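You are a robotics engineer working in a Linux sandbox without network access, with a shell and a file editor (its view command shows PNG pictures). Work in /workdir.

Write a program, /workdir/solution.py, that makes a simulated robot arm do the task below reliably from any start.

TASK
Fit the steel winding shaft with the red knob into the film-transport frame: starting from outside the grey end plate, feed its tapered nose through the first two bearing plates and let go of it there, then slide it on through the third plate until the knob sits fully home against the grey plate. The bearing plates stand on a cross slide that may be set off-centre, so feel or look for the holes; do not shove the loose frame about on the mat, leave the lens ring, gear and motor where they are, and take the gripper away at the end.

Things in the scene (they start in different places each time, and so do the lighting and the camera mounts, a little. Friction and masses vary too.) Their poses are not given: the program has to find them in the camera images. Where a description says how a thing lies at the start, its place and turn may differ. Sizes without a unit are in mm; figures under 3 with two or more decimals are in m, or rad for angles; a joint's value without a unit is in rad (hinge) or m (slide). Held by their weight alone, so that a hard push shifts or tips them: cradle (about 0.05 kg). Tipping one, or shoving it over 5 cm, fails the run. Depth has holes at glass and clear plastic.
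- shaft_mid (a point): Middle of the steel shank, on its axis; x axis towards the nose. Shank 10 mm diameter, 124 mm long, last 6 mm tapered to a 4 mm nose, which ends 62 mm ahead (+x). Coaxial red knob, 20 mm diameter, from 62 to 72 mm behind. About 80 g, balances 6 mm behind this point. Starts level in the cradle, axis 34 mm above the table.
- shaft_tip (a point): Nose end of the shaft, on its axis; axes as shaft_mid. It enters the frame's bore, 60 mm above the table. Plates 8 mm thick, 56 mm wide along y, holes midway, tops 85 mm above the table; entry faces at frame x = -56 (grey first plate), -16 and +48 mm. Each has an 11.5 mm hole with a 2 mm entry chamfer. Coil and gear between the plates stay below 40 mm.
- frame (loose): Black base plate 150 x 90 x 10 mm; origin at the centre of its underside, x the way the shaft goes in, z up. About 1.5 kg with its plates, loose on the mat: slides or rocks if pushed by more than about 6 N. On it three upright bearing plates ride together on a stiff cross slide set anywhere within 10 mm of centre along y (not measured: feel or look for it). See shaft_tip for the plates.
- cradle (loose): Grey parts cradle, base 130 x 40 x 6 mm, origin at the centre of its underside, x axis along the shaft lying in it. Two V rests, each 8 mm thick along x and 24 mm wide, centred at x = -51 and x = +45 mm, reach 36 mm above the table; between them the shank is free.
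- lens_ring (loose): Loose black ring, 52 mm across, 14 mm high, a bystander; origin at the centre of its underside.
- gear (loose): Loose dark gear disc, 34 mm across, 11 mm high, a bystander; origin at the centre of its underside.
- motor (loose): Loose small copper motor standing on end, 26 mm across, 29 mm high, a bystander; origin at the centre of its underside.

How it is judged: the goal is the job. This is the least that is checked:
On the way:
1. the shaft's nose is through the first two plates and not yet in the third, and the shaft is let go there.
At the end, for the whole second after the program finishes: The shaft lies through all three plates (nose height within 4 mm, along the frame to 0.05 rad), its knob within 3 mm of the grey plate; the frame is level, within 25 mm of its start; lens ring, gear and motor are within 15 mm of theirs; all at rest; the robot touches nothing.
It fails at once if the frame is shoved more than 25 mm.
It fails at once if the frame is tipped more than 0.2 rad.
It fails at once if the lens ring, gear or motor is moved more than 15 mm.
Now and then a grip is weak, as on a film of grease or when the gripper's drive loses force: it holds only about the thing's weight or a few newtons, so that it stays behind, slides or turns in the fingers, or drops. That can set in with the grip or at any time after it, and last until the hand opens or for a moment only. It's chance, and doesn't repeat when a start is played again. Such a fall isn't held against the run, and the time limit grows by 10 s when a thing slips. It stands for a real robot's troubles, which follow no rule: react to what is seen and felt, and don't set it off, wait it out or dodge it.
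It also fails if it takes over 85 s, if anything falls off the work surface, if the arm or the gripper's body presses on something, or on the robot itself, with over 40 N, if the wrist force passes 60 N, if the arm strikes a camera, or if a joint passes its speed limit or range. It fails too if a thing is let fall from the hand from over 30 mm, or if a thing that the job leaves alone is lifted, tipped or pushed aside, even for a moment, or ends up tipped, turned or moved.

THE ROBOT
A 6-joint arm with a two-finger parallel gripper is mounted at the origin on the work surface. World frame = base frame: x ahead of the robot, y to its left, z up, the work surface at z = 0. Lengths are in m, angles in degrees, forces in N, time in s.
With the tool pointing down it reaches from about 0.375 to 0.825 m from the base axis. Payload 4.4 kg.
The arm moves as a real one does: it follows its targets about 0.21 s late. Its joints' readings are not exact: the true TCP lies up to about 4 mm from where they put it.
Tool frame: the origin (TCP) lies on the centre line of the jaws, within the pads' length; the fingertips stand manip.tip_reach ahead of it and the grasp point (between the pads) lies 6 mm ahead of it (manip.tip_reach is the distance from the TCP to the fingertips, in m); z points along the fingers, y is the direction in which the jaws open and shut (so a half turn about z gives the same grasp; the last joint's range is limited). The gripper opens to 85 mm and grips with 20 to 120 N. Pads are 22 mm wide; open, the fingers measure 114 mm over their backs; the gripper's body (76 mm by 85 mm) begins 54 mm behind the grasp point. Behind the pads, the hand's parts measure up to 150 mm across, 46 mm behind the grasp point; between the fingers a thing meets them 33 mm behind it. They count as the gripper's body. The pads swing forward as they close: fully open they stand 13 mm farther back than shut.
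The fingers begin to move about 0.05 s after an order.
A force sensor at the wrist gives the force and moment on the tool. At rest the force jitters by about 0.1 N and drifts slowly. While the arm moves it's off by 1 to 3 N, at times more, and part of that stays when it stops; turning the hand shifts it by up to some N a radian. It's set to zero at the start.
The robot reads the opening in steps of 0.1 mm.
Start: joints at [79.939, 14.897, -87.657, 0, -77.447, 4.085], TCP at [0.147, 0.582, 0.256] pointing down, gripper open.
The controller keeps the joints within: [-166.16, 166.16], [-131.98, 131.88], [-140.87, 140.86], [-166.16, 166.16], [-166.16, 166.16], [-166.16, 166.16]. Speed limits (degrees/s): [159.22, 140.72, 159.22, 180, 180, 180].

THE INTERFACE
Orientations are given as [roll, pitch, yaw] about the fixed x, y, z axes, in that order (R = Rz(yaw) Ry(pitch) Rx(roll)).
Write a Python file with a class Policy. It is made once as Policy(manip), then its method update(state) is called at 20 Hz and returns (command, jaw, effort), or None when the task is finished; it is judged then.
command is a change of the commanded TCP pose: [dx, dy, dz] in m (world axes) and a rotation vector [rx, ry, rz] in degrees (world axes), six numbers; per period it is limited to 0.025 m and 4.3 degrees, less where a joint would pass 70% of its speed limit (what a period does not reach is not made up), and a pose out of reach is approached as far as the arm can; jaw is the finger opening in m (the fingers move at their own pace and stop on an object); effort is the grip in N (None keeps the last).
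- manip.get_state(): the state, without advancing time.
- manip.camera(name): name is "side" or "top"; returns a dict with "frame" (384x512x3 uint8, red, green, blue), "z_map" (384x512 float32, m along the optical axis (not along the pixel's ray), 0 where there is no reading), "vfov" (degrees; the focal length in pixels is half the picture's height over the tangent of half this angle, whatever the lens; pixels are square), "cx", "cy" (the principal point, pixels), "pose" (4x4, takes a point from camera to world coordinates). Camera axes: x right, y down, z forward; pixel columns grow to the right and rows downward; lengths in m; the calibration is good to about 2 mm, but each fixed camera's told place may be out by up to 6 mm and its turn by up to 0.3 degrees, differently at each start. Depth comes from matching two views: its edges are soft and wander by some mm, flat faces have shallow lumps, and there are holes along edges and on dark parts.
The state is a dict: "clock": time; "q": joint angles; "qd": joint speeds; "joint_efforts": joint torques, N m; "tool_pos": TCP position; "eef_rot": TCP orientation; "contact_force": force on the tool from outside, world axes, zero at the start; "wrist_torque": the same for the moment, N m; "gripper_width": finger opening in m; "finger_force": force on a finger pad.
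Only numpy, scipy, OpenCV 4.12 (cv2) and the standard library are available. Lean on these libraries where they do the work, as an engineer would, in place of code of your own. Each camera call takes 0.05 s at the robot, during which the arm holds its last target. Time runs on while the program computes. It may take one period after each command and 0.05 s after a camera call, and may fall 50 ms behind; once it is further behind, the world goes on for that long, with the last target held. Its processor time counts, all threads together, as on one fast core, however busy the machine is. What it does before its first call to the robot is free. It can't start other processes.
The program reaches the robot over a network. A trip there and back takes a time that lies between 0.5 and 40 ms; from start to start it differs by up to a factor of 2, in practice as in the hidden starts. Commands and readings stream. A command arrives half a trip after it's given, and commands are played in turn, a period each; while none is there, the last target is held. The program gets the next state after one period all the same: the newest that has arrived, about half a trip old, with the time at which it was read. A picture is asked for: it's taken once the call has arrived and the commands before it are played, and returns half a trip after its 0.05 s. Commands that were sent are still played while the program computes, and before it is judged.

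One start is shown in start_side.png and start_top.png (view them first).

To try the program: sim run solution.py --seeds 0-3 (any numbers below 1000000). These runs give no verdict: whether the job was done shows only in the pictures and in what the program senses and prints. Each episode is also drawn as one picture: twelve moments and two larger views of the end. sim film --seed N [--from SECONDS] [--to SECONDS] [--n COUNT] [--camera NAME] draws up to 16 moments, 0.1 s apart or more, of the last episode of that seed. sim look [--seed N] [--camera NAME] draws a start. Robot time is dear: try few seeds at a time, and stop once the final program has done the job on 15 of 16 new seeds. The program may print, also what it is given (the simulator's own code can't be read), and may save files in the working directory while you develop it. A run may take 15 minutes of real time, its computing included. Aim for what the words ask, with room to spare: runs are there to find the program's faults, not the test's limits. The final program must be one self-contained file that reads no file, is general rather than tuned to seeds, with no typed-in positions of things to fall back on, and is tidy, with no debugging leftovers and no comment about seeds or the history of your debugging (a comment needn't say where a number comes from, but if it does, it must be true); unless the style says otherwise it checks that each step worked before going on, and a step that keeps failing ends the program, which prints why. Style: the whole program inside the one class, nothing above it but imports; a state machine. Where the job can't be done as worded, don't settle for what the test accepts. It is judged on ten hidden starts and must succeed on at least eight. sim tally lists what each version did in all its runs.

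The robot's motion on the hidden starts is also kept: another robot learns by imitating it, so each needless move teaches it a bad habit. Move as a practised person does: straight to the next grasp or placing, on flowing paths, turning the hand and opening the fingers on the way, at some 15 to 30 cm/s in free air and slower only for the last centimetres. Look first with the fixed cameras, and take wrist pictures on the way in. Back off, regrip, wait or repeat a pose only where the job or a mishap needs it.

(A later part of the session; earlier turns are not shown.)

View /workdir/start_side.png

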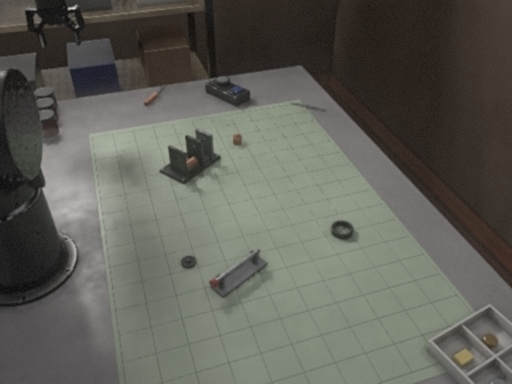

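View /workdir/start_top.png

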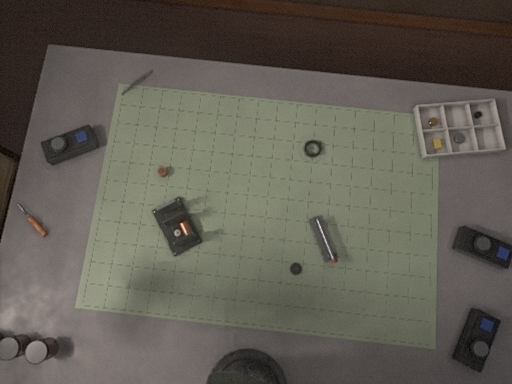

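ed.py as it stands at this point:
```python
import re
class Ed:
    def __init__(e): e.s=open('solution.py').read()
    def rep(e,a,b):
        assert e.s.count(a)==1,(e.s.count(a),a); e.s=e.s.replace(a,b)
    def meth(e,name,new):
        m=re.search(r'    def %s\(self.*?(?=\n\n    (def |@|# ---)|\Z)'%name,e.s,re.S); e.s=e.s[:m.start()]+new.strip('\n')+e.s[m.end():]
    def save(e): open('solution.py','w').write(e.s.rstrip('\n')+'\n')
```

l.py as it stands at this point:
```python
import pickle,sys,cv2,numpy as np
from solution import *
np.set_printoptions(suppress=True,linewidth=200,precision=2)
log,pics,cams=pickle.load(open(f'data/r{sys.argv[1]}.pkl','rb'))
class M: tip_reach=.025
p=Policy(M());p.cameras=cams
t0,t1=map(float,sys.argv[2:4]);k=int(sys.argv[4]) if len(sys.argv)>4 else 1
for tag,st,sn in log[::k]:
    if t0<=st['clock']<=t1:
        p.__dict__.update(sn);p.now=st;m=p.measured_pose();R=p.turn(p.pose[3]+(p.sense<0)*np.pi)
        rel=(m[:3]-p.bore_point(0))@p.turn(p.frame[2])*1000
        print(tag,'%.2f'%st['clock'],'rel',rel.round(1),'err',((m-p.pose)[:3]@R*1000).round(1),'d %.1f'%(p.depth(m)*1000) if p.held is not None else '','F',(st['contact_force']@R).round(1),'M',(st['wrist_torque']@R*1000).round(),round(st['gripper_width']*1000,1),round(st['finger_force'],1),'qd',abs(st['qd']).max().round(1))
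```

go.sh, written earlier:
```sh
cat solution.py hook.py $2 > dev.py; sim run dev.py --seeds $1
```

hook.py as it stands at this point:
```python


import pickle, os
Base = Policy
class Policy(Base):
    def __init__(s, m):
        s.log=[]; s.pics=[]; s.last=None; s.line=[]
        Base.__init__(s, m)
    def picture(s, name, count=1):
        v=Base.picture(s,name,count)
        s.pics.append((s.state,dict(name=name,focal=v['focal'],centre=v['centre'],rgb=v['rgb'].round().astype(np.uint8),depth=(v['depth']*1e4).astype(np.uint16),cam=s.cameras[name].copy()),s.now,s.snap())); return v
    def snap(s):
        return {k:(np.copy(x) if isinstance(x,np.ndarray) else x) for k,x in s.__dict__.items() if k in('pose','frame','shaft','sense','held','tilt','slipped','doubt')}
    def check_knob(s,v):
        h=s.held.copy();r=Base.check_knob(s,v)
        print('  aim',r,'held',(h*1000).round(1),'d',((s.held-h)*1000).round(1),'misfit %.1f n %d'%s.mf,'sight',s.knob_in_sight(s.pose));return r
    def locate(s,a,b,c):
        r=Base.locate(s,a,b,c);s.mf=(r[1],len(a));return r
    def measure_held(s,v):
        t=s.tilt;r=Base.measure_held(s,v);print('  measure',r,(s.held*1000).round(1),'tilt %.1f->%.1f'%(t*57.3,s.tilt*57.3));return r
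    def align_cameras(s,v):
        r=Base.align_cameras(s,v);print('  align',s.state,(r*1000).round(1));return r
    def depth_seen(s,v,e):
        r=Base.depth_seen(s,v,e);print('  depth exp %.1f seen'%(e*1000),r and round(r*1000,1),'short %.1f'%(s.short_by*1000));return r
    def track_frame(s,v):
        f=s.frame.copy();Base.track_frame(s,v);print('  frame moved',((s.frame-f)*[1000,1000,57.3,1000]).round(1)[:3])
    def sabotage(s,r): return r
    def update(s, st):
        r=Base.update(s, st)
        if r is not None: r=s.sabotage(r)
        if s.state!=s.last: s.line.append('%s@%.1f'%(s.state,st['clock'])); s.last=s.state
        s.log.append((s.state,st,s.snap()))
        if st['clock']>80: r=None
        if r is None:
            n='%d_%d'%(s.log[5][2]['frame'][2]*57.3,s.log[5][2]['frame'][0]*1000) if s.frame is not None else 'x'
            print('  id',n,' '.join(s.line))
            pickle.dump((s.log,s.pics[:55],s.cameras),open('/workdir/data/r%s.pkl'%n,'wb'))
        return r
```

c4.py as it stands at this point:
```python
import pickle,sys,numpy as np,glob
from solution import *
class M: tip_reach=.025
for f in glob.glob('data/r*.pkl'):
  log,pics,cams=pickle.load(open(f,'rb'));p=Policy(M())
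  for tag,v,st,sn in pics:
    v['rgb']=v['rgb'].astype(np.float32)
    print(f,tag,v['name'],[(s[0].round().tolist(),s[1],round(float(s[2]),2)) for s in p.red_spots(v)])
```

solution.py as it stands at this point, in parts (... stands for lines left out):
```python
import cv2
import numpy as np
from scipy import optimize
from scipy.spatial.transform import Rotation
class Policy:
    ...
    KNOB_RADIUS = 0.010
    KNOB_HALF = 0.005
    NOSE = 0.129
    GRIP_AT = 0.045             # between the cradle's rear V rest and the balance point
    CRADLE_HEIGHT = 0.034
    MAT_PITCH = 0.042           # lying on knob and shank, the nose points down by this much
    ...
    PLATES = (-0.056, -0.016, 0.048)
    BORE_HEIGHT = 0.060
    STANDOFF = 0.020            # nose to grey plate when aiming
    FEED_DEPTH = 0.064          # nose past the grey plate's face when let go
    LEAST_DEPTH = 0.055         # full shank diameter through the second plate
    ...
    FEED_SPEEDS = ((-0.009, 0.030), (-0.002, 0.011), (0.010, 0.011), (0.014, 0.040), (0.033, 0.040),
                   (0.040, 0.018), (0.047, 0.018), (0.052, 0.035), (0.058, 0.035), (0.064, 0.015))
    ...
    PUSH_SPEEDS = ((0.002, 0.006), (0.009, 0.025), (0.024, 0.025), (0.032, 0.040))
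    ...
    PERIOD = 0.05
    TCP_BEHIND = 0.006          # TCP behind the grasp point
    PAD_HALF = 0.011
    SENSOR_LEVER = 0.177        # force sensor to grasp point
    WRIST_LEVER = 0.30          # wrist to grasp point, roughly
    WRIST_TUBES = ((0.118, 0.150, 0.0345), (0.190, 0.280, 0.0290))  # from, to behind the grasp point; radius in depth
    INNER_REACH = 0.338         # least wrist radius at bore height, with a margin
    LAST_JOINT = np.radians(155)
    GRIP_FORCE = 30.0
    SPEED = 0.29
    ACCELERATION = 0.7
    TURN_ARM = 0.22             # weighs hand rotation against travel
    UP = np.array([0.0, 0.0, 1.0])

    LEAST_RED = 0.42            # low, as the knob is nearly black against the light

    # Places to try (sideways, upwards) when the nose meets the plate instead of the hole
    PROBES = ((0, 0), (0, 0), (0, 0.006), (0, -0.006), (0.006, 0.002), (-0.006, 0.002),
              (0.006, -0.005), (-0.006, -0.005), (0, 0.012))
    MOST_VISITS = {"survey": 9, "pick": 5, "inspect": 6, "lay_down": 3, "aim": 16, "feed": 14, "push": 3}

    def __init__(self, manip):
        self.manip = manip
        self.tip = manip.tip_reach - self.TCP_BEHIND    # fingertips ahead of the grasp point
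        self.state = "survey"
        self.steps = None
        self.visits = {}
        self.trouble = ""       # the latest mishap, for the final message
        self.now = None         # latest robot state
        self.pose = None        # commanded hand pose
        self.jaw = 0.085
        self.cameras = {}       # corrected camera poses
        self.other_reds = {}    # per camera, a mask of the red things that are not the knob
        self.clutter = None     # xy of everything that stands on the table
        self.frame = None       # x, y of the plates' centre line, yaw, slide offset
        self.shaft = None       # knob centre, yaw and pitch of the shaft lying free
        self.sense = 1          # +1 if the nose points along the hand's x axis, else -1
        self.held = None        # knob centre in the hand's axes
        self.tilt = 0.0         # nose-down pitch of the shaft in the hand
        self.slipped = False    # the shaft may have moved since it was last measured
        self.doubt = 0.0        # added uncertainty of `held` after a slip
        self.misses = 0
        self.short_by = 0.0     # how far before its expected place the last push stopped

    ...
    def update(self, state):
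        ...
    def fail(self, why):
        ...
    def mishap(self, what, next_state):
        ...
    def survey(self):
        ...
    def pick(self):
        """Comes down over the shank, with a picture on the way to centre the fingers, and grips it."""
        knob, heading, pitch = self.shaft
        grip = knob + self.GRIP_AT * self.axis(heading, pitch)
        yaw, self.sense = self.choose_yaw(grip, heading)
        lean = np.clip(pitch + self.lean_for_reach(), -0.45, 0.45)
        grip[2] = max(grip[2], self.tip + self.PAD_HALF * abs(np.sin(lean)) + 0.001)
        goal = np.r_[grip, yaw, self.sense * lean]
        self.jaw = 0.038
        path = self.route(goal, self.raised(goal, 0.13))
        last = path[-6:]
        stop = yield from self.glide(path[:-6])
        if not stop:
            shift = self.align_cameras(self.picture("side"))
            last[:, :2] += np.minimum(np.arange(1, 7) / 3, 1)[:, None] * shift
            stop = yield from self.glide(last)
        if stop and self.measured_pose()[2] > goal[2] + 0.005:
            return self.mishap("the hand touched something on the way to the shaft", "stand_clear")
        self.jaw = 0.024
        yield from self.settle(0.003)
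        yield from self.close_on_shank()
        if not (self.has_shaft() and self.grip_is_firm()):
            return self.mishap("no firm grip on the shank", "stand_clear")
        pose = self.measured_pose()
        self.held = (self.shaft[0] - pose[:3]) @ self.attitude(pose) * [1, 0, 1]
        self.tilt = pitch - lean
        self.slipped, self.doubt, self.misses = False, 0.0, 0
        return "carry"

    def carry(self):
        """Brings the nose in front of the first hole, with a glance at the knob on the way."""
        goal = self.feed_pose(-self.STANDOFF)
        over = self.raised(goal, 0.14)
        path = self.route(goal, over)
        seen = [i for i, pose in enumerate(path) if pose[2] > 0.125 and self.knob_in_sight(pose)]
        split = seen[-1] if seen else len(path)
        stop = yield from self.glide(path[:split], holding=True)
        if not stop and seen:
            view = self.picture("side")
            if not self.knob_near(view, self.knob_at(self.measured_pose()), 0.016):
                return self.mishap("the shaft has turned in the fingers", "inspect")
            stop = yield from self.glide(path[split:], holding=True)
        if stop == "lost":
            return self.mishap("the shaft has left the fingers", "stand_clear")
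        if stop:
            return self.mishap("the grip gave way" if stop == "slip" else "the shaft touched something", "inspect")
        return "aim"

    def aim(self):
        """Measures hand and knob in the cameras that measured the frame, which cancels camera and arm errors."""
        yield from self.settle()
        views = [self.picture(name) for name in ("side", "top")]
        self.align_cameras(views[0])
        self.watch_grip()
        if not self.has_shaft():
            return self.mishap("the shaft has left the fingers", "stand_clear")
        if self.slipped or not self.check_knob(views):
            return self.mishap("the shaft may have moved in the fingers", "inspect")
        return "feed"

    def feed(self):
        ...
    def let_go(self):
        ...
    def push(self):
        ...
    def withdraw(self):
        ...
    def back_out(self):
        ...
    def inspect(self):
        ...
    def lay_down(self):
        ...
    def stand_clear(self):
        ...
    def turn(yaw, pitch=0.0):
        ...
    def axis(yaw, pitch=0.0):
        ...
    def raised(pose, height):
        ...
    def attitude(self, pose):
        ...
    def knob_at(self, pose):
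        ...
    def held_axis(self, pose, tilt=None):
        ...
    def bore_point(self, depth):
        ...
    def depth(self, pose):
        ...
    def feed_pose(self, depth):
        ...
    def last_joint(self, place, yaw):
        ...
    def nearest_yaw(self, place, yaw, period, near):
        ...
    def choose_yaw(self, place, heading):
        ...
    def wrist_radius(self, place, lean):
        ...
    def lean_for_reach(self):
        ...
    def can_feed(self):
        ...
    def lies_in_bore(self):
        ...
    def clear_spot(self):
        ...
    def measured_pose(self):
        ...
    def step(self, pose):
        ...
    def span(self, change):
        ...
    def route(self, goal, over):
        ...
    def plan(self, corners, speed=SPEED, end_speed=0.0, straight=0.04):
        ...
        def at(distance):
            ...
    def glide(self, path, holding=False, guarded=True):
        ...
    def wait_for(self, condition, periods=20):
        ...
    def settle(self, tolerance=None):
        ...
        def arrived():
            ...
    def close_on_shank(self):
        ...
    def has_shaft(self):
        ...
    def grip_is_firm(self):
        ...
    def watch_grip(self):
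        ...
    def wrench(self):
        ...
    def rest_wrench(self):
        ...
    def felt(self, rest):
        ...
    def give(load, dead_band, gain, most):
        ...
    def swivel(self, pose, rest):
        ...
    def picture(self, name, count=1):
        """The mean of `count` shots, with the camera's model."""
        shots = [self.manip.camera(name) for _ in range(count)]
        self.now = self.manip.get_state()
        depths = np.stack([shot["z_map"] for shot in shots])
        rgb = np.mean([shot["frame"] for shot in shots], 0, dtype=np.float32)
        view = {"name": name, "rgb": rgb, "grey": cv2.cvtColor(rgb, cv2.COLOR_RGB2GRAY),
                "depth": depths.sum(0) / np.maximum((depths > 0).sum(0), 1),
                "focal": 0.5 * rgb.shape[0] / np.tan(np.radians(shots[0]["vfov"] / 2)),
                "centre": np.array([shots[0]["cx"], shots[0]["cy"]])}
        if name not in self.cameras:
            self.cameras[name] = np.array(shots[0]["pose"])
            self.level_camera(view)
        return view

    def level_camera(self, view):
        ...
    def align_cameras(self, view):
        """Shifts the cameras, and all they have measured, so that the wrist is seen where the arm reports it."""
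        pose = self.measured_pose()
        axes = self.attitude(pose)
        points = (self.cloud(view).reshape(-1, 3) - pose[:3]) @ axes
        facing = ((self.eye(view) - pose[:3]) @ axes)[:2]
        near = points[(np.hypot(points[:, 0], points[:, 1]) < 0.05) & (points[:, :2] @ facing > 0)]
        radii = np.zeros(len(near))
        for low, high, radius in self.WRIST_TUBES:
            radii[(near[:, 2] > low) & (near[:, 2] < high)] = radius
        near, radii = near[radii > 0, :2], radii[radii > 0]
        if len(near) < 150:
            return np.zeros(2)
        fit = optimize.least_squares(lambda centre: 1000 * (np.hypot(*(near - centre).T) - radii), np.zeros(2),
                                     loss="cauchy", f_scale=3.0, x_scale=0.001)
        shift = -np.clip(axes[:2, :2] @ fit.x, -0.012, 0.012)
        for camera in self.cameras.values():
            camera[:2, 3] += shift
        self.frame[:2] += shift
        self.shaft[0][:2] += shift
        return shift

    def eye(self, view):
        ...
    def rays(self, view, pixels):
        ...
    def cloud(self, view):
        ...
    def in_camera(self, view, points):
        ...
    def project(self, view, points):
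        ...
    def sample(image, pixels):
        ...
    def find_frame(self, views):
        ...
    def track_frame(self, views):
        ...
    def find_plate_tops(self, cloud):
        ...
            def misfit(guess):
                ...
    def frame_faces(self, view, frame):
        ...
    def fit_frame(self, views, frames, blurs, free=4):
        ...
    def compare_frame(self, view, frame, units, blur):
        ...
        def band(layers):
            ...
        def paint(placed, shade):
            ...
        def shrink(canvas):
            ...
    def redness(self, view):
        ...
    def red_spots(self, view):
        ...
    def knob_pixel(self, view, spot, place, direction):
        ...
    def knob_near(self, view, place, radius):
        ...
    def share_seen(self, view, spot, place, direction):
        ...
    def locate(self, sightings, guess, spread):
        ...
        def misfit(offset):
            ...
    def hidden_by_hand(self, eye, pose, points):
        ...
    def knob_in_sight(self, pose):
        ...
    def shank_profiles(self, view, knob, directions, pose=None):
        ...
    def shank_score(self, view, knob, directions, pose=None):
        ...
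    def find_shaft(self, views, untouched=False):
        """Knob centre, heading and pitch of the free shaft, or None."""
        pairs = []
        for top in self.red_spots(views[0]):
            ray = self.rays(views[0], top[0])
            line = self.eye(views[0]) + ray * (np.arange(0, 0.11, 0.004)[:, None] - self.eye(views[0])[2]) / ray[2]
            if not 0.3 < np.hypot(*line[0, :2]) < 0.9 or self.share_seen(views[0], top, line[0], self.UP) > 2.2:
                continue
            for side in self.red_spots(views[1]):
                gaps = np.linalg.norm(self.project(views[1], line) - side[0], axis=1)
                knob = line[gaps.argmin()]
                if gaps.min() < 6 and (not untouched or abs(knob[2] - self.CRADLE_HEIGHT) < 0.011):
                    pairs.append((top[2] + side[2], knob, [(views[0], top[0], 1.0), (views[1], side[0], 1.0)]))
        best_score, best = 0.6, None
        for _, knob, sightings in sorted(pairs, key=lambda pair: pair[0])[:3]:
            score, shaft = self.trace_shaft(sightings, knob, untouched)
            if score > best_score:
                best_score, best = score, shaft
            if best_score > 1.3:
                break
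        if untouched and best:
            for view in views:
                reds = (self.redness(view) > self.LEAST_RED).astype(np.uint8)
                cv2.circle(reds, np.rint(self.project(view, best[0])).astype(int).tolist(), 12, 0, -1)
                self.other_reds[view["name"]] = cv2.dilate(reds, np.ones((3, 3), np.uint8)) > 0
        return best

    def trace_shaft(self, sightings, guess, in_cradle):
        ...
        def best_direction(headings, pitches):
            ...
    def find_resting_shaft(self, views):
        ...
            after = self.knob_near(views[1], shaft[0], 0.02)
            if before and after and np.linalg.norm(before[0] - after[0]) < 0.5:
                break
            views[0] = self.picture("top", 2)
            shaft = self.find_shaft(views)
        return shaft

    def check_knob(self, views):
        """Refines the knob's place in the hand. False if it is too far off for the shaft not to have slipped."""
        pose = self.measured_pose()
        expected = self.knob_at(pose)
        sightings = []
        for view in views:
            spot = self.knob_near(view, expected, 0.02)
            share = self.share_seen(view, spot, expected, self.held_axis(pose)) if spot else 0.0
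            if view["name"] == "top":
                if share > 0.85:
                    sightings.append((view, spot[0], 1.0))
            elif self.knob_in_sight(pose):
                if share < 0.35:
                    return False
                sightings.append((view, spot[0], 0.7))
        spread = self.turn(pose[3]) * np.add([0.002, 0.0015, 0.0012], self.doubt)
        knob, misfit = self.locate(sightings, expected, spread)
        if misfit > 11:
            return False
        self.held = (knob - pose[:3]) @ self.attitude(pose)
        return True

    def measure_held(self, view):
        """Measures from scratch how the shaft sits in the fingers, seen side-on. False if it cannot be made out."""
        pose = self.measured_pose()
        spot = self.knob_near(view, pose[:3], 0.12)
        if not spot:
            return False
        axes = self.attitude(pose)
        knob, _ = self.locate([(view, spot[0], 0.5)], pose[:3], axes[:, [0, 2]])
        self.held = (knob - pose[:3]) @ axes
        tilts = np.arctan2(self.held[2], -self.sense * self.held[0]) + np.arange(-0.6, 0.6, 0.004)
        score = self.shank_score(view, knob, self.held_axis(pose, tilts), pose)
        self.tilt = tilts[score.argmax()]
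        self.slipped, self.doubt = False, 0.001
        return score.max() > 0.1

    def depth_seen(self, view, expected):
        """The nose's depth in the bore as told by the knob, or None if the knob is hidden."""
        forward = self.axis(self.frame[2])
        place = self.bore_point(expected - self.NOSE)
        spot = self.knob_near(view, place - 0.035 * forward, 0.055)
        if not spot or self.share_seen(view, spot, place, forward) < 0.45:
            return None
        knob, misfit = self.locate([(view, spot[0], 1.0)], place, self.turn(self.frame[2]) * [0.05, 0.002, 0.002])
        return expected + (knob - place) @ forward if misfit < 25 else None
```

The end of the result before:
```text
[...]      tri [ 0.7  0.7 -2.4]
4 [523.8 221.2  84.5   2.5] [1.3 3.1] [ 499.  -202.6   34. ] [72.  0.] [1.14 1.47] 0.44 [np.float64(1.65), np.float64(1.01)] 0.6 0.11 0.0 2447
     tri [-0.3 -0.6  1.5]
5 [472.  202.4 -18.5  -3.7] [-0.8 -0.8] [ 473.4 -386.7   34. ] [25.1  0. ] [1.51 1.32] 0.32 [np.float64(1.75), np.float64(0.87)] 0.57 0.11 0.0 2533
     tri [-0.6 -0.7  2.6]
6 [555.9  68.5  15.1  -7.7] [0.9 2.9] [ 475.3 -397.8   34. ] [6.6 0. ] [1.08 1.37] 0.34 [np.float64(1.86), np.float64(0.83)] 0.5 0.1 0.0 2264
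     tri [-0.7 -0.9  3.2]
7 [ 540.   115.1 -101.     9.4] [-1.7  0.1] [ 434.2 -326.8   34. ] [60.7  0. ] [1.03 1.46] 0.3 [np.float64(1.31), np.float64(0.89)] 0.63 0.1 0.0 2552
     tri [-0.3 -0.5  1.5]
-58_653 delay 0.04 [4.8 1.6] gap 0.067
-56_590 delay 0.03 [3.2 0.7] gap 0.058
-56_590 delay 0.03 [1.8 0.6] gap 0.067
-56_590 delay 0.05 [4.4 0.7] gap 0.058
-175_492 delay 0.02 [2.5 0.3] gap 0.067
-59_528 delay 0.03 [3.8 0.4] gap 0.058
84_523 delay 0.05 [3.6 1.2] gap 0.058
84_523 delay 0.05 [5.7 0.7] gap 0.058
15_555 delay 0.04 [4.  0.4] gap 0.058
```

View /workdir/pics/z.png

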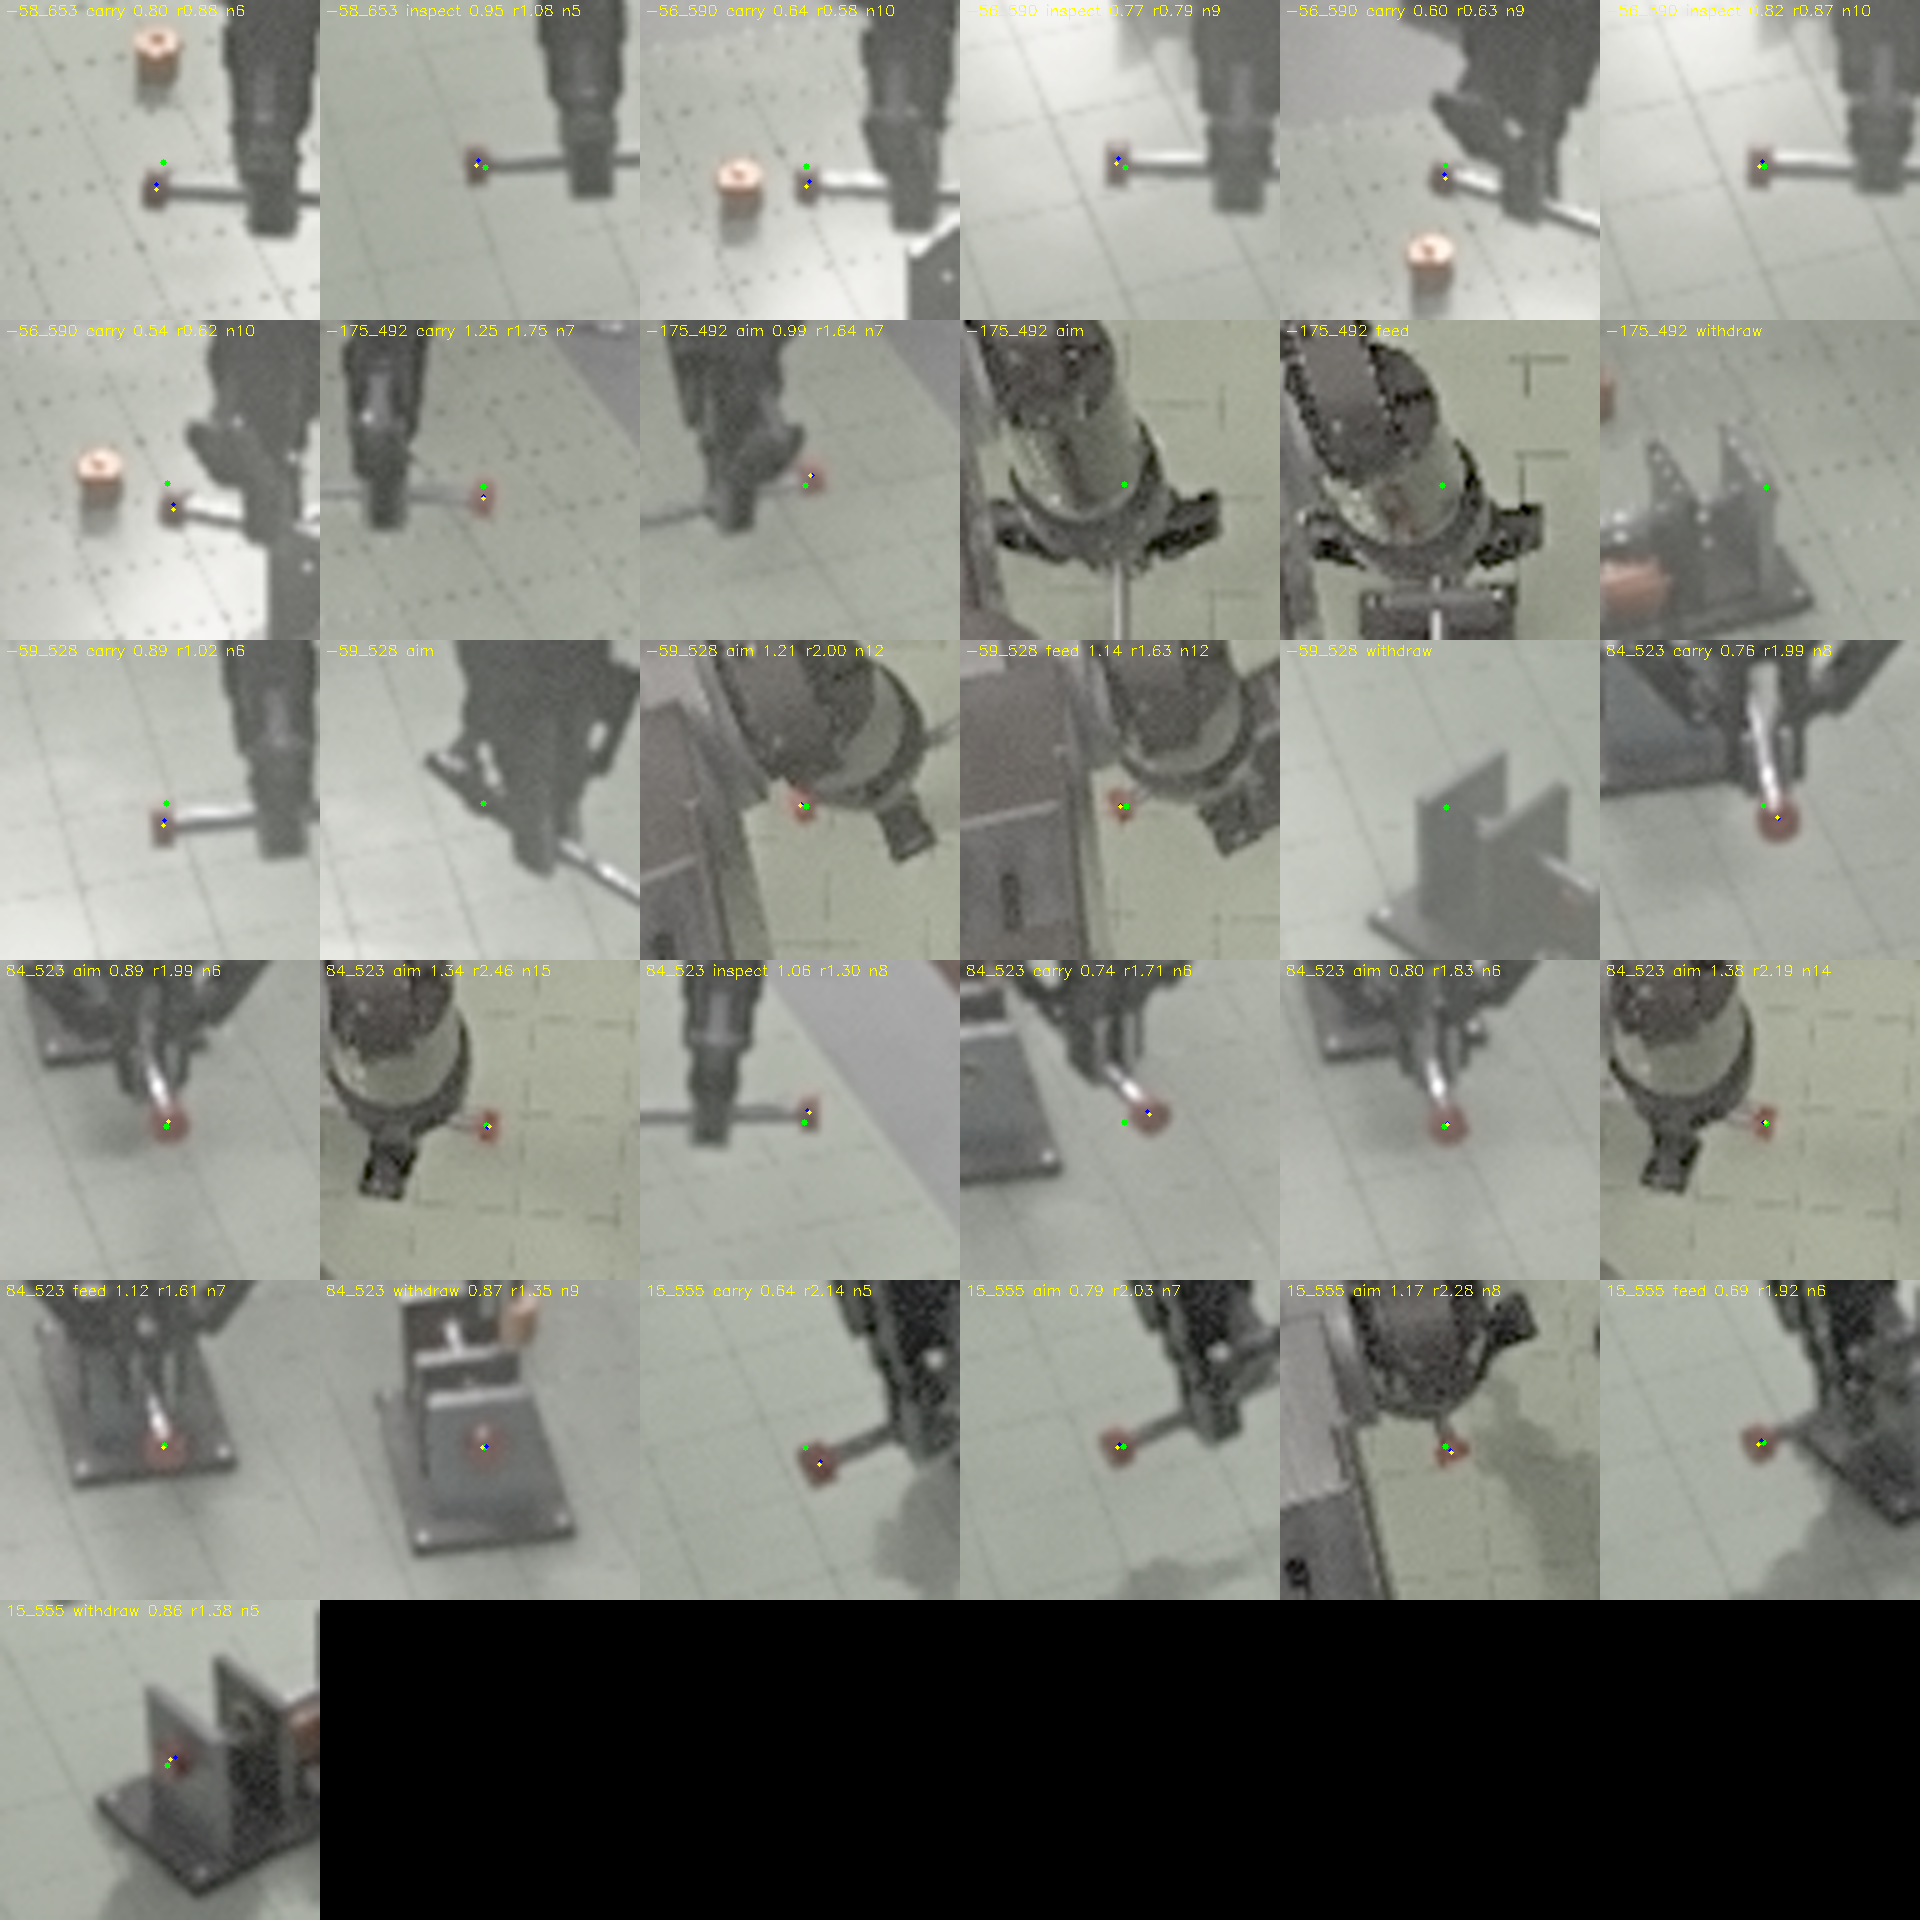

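```bash
cd /workdir; python3 - <<'E'
from ed import Ed
e=Ed()
e.rep("LEAST_RED = 0.42 ","PICTURE_AGE = 0.04          # of a picture, against the state read right after it\n    LEAST_RED = 0.38 ")
e.rep("self.UP) > 2.2","self.UP) > 2.8")
e.rep('''        """The mean of `count` shots, with the camera's model."""
        shots = [self.manip.camera(name) for _ in range(count)]
        self.now = self.manip.get_state()
''','''        """The mean of `count` shots, with the camera's model and the hand's pose at the time."""
        clock, before = self.now["clock"], self.measured_pose()
        shots = [self.manip.camera(name) for _ in range(count)]
        self.now = self.manip.get_state()
        after = self.measured_pose()
        hand = after + (before - after) * self.PICTURE_AGE / max(self.now["clock"] - clock, self.PICTURE_AGE)
''')
e.rep('view = {"name": name, "rgb"','view = {"name": name, "hand": hand, "rgb"')
e.rep('''reports it."""
        pose = self.measured_pose()''','''reports it."""
        pose = view["hand"]''')
e.rep('''if not self.knob_near(view, self.knob_at(self.measured_pose()), 0.016):
                return self.mishap("the shaft has turned in the fingers", "inspect")''','''if not self.knob_near(view, self.knob_at(view["hand"]), 0.013):
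                return self.mishap("the knob is not where the hand should have it", "inspect")''')
e.rep('''        split = seen[-1] if seen else len(path)
''','''        glance = bool(seen) and self.false_alarms < 2
        split = seen[-1] if glance else len(path)
''')
e.rep("if not stop and seen:","if glance and not stop:")
e.rep("if self.slipped or not self.check_knob(views):","if self.slipped or (not self.check_knob(views) and self.false_alarms < 2):")
e.rep("        self.misses = 0\n","        self.misses = 0         # blocked feeds with this grip\n        self.false_alarms = 0   # inspections that found the shaft unmoved\n")
e.rep("self.slipped, self.doubt, self.misses = False, 0.0, 0","self.slipped, self.doubt, self.misses, self.false_alarms = False, 0.0, 0, 0")
e.meth('check_knob','''
    def check_knob(self, views):
        """Refines the knob's place in the hand. False if it is too far off for the shaft not to have slipped."""
        pose = views[0]["hand"]
        expected, direction = self.knob_at(pose), self.held_axis(pose)
        sightings = []
        for view in views:
            spot = self.knob_near(view, expected, 0.02)
            in_sight = view["name"] == "side" and self.knob_in_sight(pose)
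            if in_sight and not spot:
                return False
            if in_sight or (spot and self.share_seen(view, spot, expected, direction) > 0.95):
                sightings.append((view, self.knob_pixel(view, spot, expected, direction), 0.6 if in_sight else 0.9))
        spread = self.turn(pose[3]) * np.add([0.002, 0.0015, 0.0012], self.doubt)
        knob, misfit = self.locate(sightings, expected, spread)
        if misfit > 11:
            return False
        self.held = (knob - pose[:3]) @ self.attitude(pose)
        return True
''')
e.meth('measure_held','''
    def measure_held(self, view):
        """Measures from scratch how the shaft sits in the fingers, seen side-on. False if it cannot be made out."""
        pose = view["hand"]
        axes = self.attitude(pose)
        best_score, best = 0.1, None
        for spot in self.red_spots(view):
            pixel = spot[0]
            for _ in range(2):
                knob, _ = self.locate([(view, pixel, 0.5)], pose[:3], axes[:, [0, 2]])
                held = (knob - pose[:3]) @ axes
                if np.linalg.norm(held) > 0.13:
                    break
                tilts = np.arctan2(held[2], -self.sense * held[0]) + np.arange(-0.7, 0.7, 0.004)
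                scores = self.shank_score(view, knob, self.held_axis(pose, tilts), pose)
                tilt = tilts[scores.argmax()]
                pixel = self.knob_pixel(view, spot, knob, self.held_axis(pose, tilt))
            else:
                if scores.max() > best_score:
                    best_score, best = scores.max(), (held, tilt)
        if best is None:
            return False
        self.false_alarms += np.linalg.norm(best[0] - self.held) < 0.005 and abs(best[1] - self.tilt) < 0.04
        self.held, self.tilt = best
        self.slipped, self.doubt = False, 0.001
        return True
''')
e.rep("""        knob, misfit = self.locate([(view, spot[0], 1.0)], place,""","""        pixel = self.knob_pixel(view, spot, place, forward)
        knob, misfit = self.locate([(view, pixel, 1.0)], place,""")
e.save()
h=open('hook.py').read().replace("dict(name=name,","dict(name=name,hand=v['hand'],");open('hook.py','w').write(h)
E
cat > c5.py <<'E'
import pickle,numpy as np,glob,cv2
from solution import *
np.set_printoptions(suppress=True,linewidth=200,precision=1)
class M: tip_reach=.025
for f in glob.glob('data/r*.pkl'):
  log,pics,cams=pickle.load(open(f,'rb'));p=Policy(M());p.cameras=cams;prev=None
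  for tag,v,st,sn in pics:
    v['rgb']=v['rgb'].astype(np.float32);v['grey']=cv2.cvtColor(v['rgb'],cv2.COLOR_RGB2GRAY);v['depth']=v['depth']/1e4
    p.cameras[v['name']]=v['cam'];p.__dict__.update(sn);p.now=st;v.setdefault('hand',p.measured_pose())
    if tag=='inspect':
        p.align_cameras(v);print(f,p.measure_held(v),sn['held']*1000,p.held*1000,round(p.tilt*57.3,1))
    if tag=='survey' and v['name']=='side' and prev['name']=='top' and st['clock']>1:
        s=p.find_shaft([prev,v]);print(f,'   find',s and (s[0]*1000,np.degrees(s[1:])))
    prev=v
E
python3 c5.py; sh go.sh 9-9; sh go.sh 11-13
```

```text
data/r-56_590.pkl True [-45.1  -0.   -1.5] [-47.9   0.    1.6] 0.3
data/r-56_590.pkl    find (array([ 454.9, -161.4,   10. ]), array([-20.3,   2.4]))
data/r-56_590.pkl True [-43.5  -0.  -13.4] [-47.   -0.  -10.5] -0.2
data/r-56_590.pkl True [-46.1   0.   -7.5] [-46.7   0.  -10.6] -0.1
data/r-56_590.pkl True [-46.2   0.   -7. ] [-46.9   0.  -10.1] 0.2
data/r-56_590.pkl True [-46.4  -0.   -7.2] [-47.1  -0.  -11.1] -0.4
data/r-56_590.pkl True [-46.4  -0.   -7.7] [-46.7  -0.  -10.2] 0.3
data/r-58_653.pkl True [-46.    0.   -1.9] [-48.5   0.    0.2] -0.2
data/r-58_653.pkl    find (array([392.3,  36.1,  10. ]), array([-12.4,   2.4]))
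data/r-58_653.pkl    find (array([392.3,  36.2,  10. ]), array([-12. ,   2.4]))
data/r-58_653.pkl    find (array([392.4,  36.3,  10. ]), array([-12. ,   2.4]))
data/r-58_653.pkl    find (array([392.7,  36.6,  10. ]), array([-12. ,   2.4]))
data/r-58_653.pkl    find (array([392.5,  36.7,  10. ]), array([-12.3,   2.4]))
data/r-58_653.pkl    find (array([392.6,  36.7,  10. ]), array([-12. ,   2.4]))
data/r-58_653.pkl    find (array([392.6,  36.5,  10. ]), array([-12. ,   2.4]))
data/r-58_653.pkl    find (array([392.6,  36.7,  10. ]), array([-12.3,   2.4]))
data/r84_523.pkl True [-44.9   0.   -1.4] [-48.9  -0.    4.4] 7.4
data/r84_523.pkl    find (array([722.6,  50.8,  10. ]), array([156.5,   2.4]))
seed 9: ran (20.17 s, 0.21 s of it while the program computed)
  peaks (forces smoothed over 0.04 s; joint_speed as a share of its limit): {'wrist_N': 13.82, 'joint_speed': 0.46}
  printed:
      align pick [-2.5 -0.8]
      align aim [ 2.5 -1.7]
      aim True held [-46.1   0.   -1.4] d [-2.2  1.2  0.2] misfit 5.7 n 1 sight False
      depth exp 63.1 seen 61.2 short 0.0
      frame moved [-1.3 -0.7 -0.8]
      depth exp 124.0 seen None short 0.3
      id -58_653 pick@0.0 carry@5.5 aim@8.2 feed@8.5 let_go@13.0 push@14.4 withdraw@17.5 done@18.7
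seed 9 drawn, picture: /workdir/pics/film_21_9.png
1 run
seed 11: ran (21.48 s, 0.19 s of it while the program computed)
  peaks (forces smoothed over 0.04 s; joint_speed as a share of its limit): {'wrist_N': 3.85, 'joint_speed': 0.43}
  printed:
      align pick [-0.7  2. ]
      align aim [ 4.2 -2.4]
      aim True held [-45.5   0.   -2.2] d [0. 0. 0.] misfit 0.0 n 0 sight False
      depth exp 62.6 seen 57.9 short 0.0
      frame moved [ 0.  -1.8 -0.3]
      depth exp 124.0 seen None short -1.2
      id -56_590 pick@0.0 carry@5.7 aim@9.0 feed@9.4 let_go@14.1 push@15.6 withdraw@18.8 done@20.0
seed 12: ran (21.01 s, 0.17 s of it while the program computed)
  peaks (forces smoothed over 0.04 s; joint_speed as a share of its limit): {'wrist_N': 3.84, 'joint_speed': 0.56}
  printed:
      align pick [ 1.6 -2.1]
      align aim [ 3.5 -0.2]
      aim True held [-45.1  -0.   -1.3] d [-0. -0. -0.] misfit 0.0 n 0 sight False
      depth exp 63.3 seen None short 0.0
      frame moved [-0.1 -0.8  0.6]
      depth exp 124.0 seen None short -1.9
      id -82_420 pick@0.0 carry@5.0 aim@8.3 feed@8.6 let_go@13.1 push@14.5 withdraw@18.4 done@19.6
seed 13: ran (19.82 s, 0.17 s of it while the program computed)
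  peaks (forces smoothed over 0.04 s; joint_speed as a share of its limit): {'wrist_N': 3.38, 'joint_speed': 0.33}
  printed:
      align pick [-0.5  0.9]
      align aim [2.8 0.1]
      aim True held [-45.6  -0.   -1.3] d [-2.5 -0.4  0.6] misfit 3.1 n 1 sight True
      depth exp 62.7 seen 60.6 short 0.0
      frame moved [-1.4 -0.8 -0.4]
      depth exp 124.0 seen 123.1 short -2.2
      id 159_589 pick@0.0 carry@5.1 aim@7.6 feed@7.9 let_go@12.3 push@13.8 withdraw@17.2 done@18.4
seed 11 drawn, picture: /workdir/pics/film_24_11.png
seed 12 drawn, picture: /workdir/pics/film_24_12.png
seed 13 drawn, picture: /workdir/pics/film_24_13.png
3 run
```

```bash
cd /workdir; cat > s.py <<'E'
import pickle,numpy as np,glob,os,sys
from solution import *
np.set_printoptions(suppress=True,linewidth=200,precision=1)
class M: tip_reach=.025
for f in sorted(glob.glob('data/r*.pkl'),key=os.path.getmtime)[-int(sys.argv[1]):]:
  log,pics,cams=pickle.load(open(f,'rb'));p=Policy(M());o=[];pk={}
  last=None
  for tag,st,sn in log:
    p.__dict__.update(sn);p.now=st
    if tag!=last: F0=st['contact_force'];last=tag
    d=np.linalg.norm(st['contact_force']-F0)
    if d>pk.get(tag,(0,))[0]: pk[tag]=(round(float(d),1),round(st['clock'],1))
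    if tag=='feed' and p.held is not None:
        m=p.measured_pose();R=p.turn(p.frame[2]);o.append(np.r_[p.depth(m)*1000,((p.knob_at(m)+p.NOSE*p.held_axis(m)-p.bore_point(0))@R*1000)[1:],(st['contact_force']-F0)@R])
  if o:
    o=np.array(o);a=o[np.abs(o[:,0]).argmin()];b=o[np.abs(o[:,0]-35).argmin()]
    print(f[6:-4].ljust(9),'entry',a[1:3],'mid',b[1:3],'end',o[-1,1:3],'Fmax',abs(o[:,3:]).max(0),{k:v for k,v in pk.items() if v[0]>3})
E
python3 s.py 9; python3 l.py -58_653 4.9 6 2
```

View /workdir/pics/film_24_12.png

```text
15_555    entry [0.5 1.2] mid [1.5 0.4] end [1.5 0.3] Fmax [2.5 1.9 0.7] {'push': (8.2, 15.0), 'withdraw': (8.6, 17.8)}
84_523    entry [0.1 0.2] mid [0.1 0.6] end [0.1 0.6] Fmax [0.5 0.7 0.5] {'pick': (3.2, 16.6), 'carry': (4.7, 19.9), 'push': (4.5, 28.4), 'withdraw': (5.3, 28.9)}
-59_528   entry [0.4 0.5] mid [0.1 0.5] end [-0.   0.4] Fmax [1.3 1.  0.8] {'carry': (5.6, 5.4), 'push': (4.1, 16.7), 'withdraw': (4.4, 17.9)}
-175_492  entry [ 0.1 -0.3] mid [1.4 0.9] end [2.  0.8] Fmax [1.4 1.9 0.9] {'pick': (7.2, 3.2), 'carry': (7.5, 8.8), 'push': (3.3, 19.0), 'withdraw': (3.7, 19.6)}
-58_653   entry [0.5 0.7] mid [-1.  1.] end [-1.4  1.1] Fmax [1.5 1.6 0.8] {'pick': (4.5, 5.5), 'carry': (16.6, 7.9), 'push': (4.9, 17.4), 'withdraw': (5.3, 18.0)}
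159_589   entry [-0.4 -0.1] mid [1.5 1.8] end [1.9 1.7] Fmax [1.9 2.1 1.1] {'carry': (4.7, 7.0), 'let_go': (3.6, 12.9), 'push': (3.7, 17.1), 'withdraw': (4.8, 17.9)}
-82_420   entry [0.3 0.7] mid [-1.   0.9] end [-1.5  0.7] Fmax [1.3 1.9 0.6] {'carry': (6.2, 5.4), 'push': (4.6, 15.2), 'withdraw': (5.0, 19.4)}
-56_590   entry [0.4 0.6] mid [-1.8  1.6] end [-2.6  0.4] Fmax [1.7 2.2 1.5] {'carry': (4.7, 7.4), 'push': (3.6, 18.8), 'withdraw': (4.6, 19.8)}
pick 4.95 rel [ 183.5 -263.3  -23.6] err [ 1.9 -1.   2.4]  F [-1.6 -1.   0.2] M [ 15. -10.  31.] 24.0 0.0 qd 0.2
pick 5.05 rel [ 183.5 -263.4  -23.8] err [ 1.8 -1.   2.2]  F [-1.6 -1.   0. ] M [13. -7. 37.] 24.0 0.0 qd 0.2
pick 5.15 rel [ 183.4 -263.5  -24.1] err [ 1.7 -0.9 -0.1]  F [-1.7 -1.   0.1] M [ 17. -10.  30.] 24.0 0.0 qd 0.3
pick 5.25 rel [ 183.4 -263.5  -24.2] err [ 1.6 -0.9 -0.2]  F [-1.6 -0.9  0.1] M [12. -1. 33.] 21.3 0.0 qd 0.1
pick 5.35 rel [ 183.3 -263.5  -24.2] err [ 1.6 -0.9 -0.3]  F [-1.6 -0.9  0. ] M [16.  5. 29.] 15.2 0.0 qd 0.1
pick 5.45 rel [ 183.1 -263.8  -24.4] err [ 1.3 -0.7 -0.5]  F [-0.9 -0.8  4.4] M [   5. -144.   29.] 9.5 11.2 qd 0.7
carry 5.55 rel [ 182.9 -264.   -24.5] err [ 1.1 -0.6 -4.5] d 297.6 F [ 1.5 -2.9 13.4] M [-327. -556.    7.] 8.7 29.9 qd 0.1
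carry 5.65 rel [ 182.9 -263.9  -24.5] err [  1.1  -0.6 -14.5] d 297.6 F [ 1.2 -2.9 13.4] M [-320. -563.    5.] 8.7 29.9 qd 0.2
carry 5.75 rel [ 182.2 -264.5  -24. ] err [  0.4  -0.1 -31.2] d 296.9 F [-1.3 -1.5 -1.3] M [ -9. -32.  32.] 8.7 29.2 qd 6.8
carry 5.85 rel [ 179.5 -266.8  -19.5] err [ -3.1   0.8 -50.5] d 294.2 F [-1.5 -0.3 -2.6] M [ 8. -5. 28.] 8.7 29.2 qd 12.8
carry 5.95 rel [ 177.  -268.8   -7.7] err [ -8.5  -3.9 -61.4] d 291.8 F [-1.6 -0.7 -1.5] M [  2. -13.  38.] 8.7 29.2 qd 19.1
```

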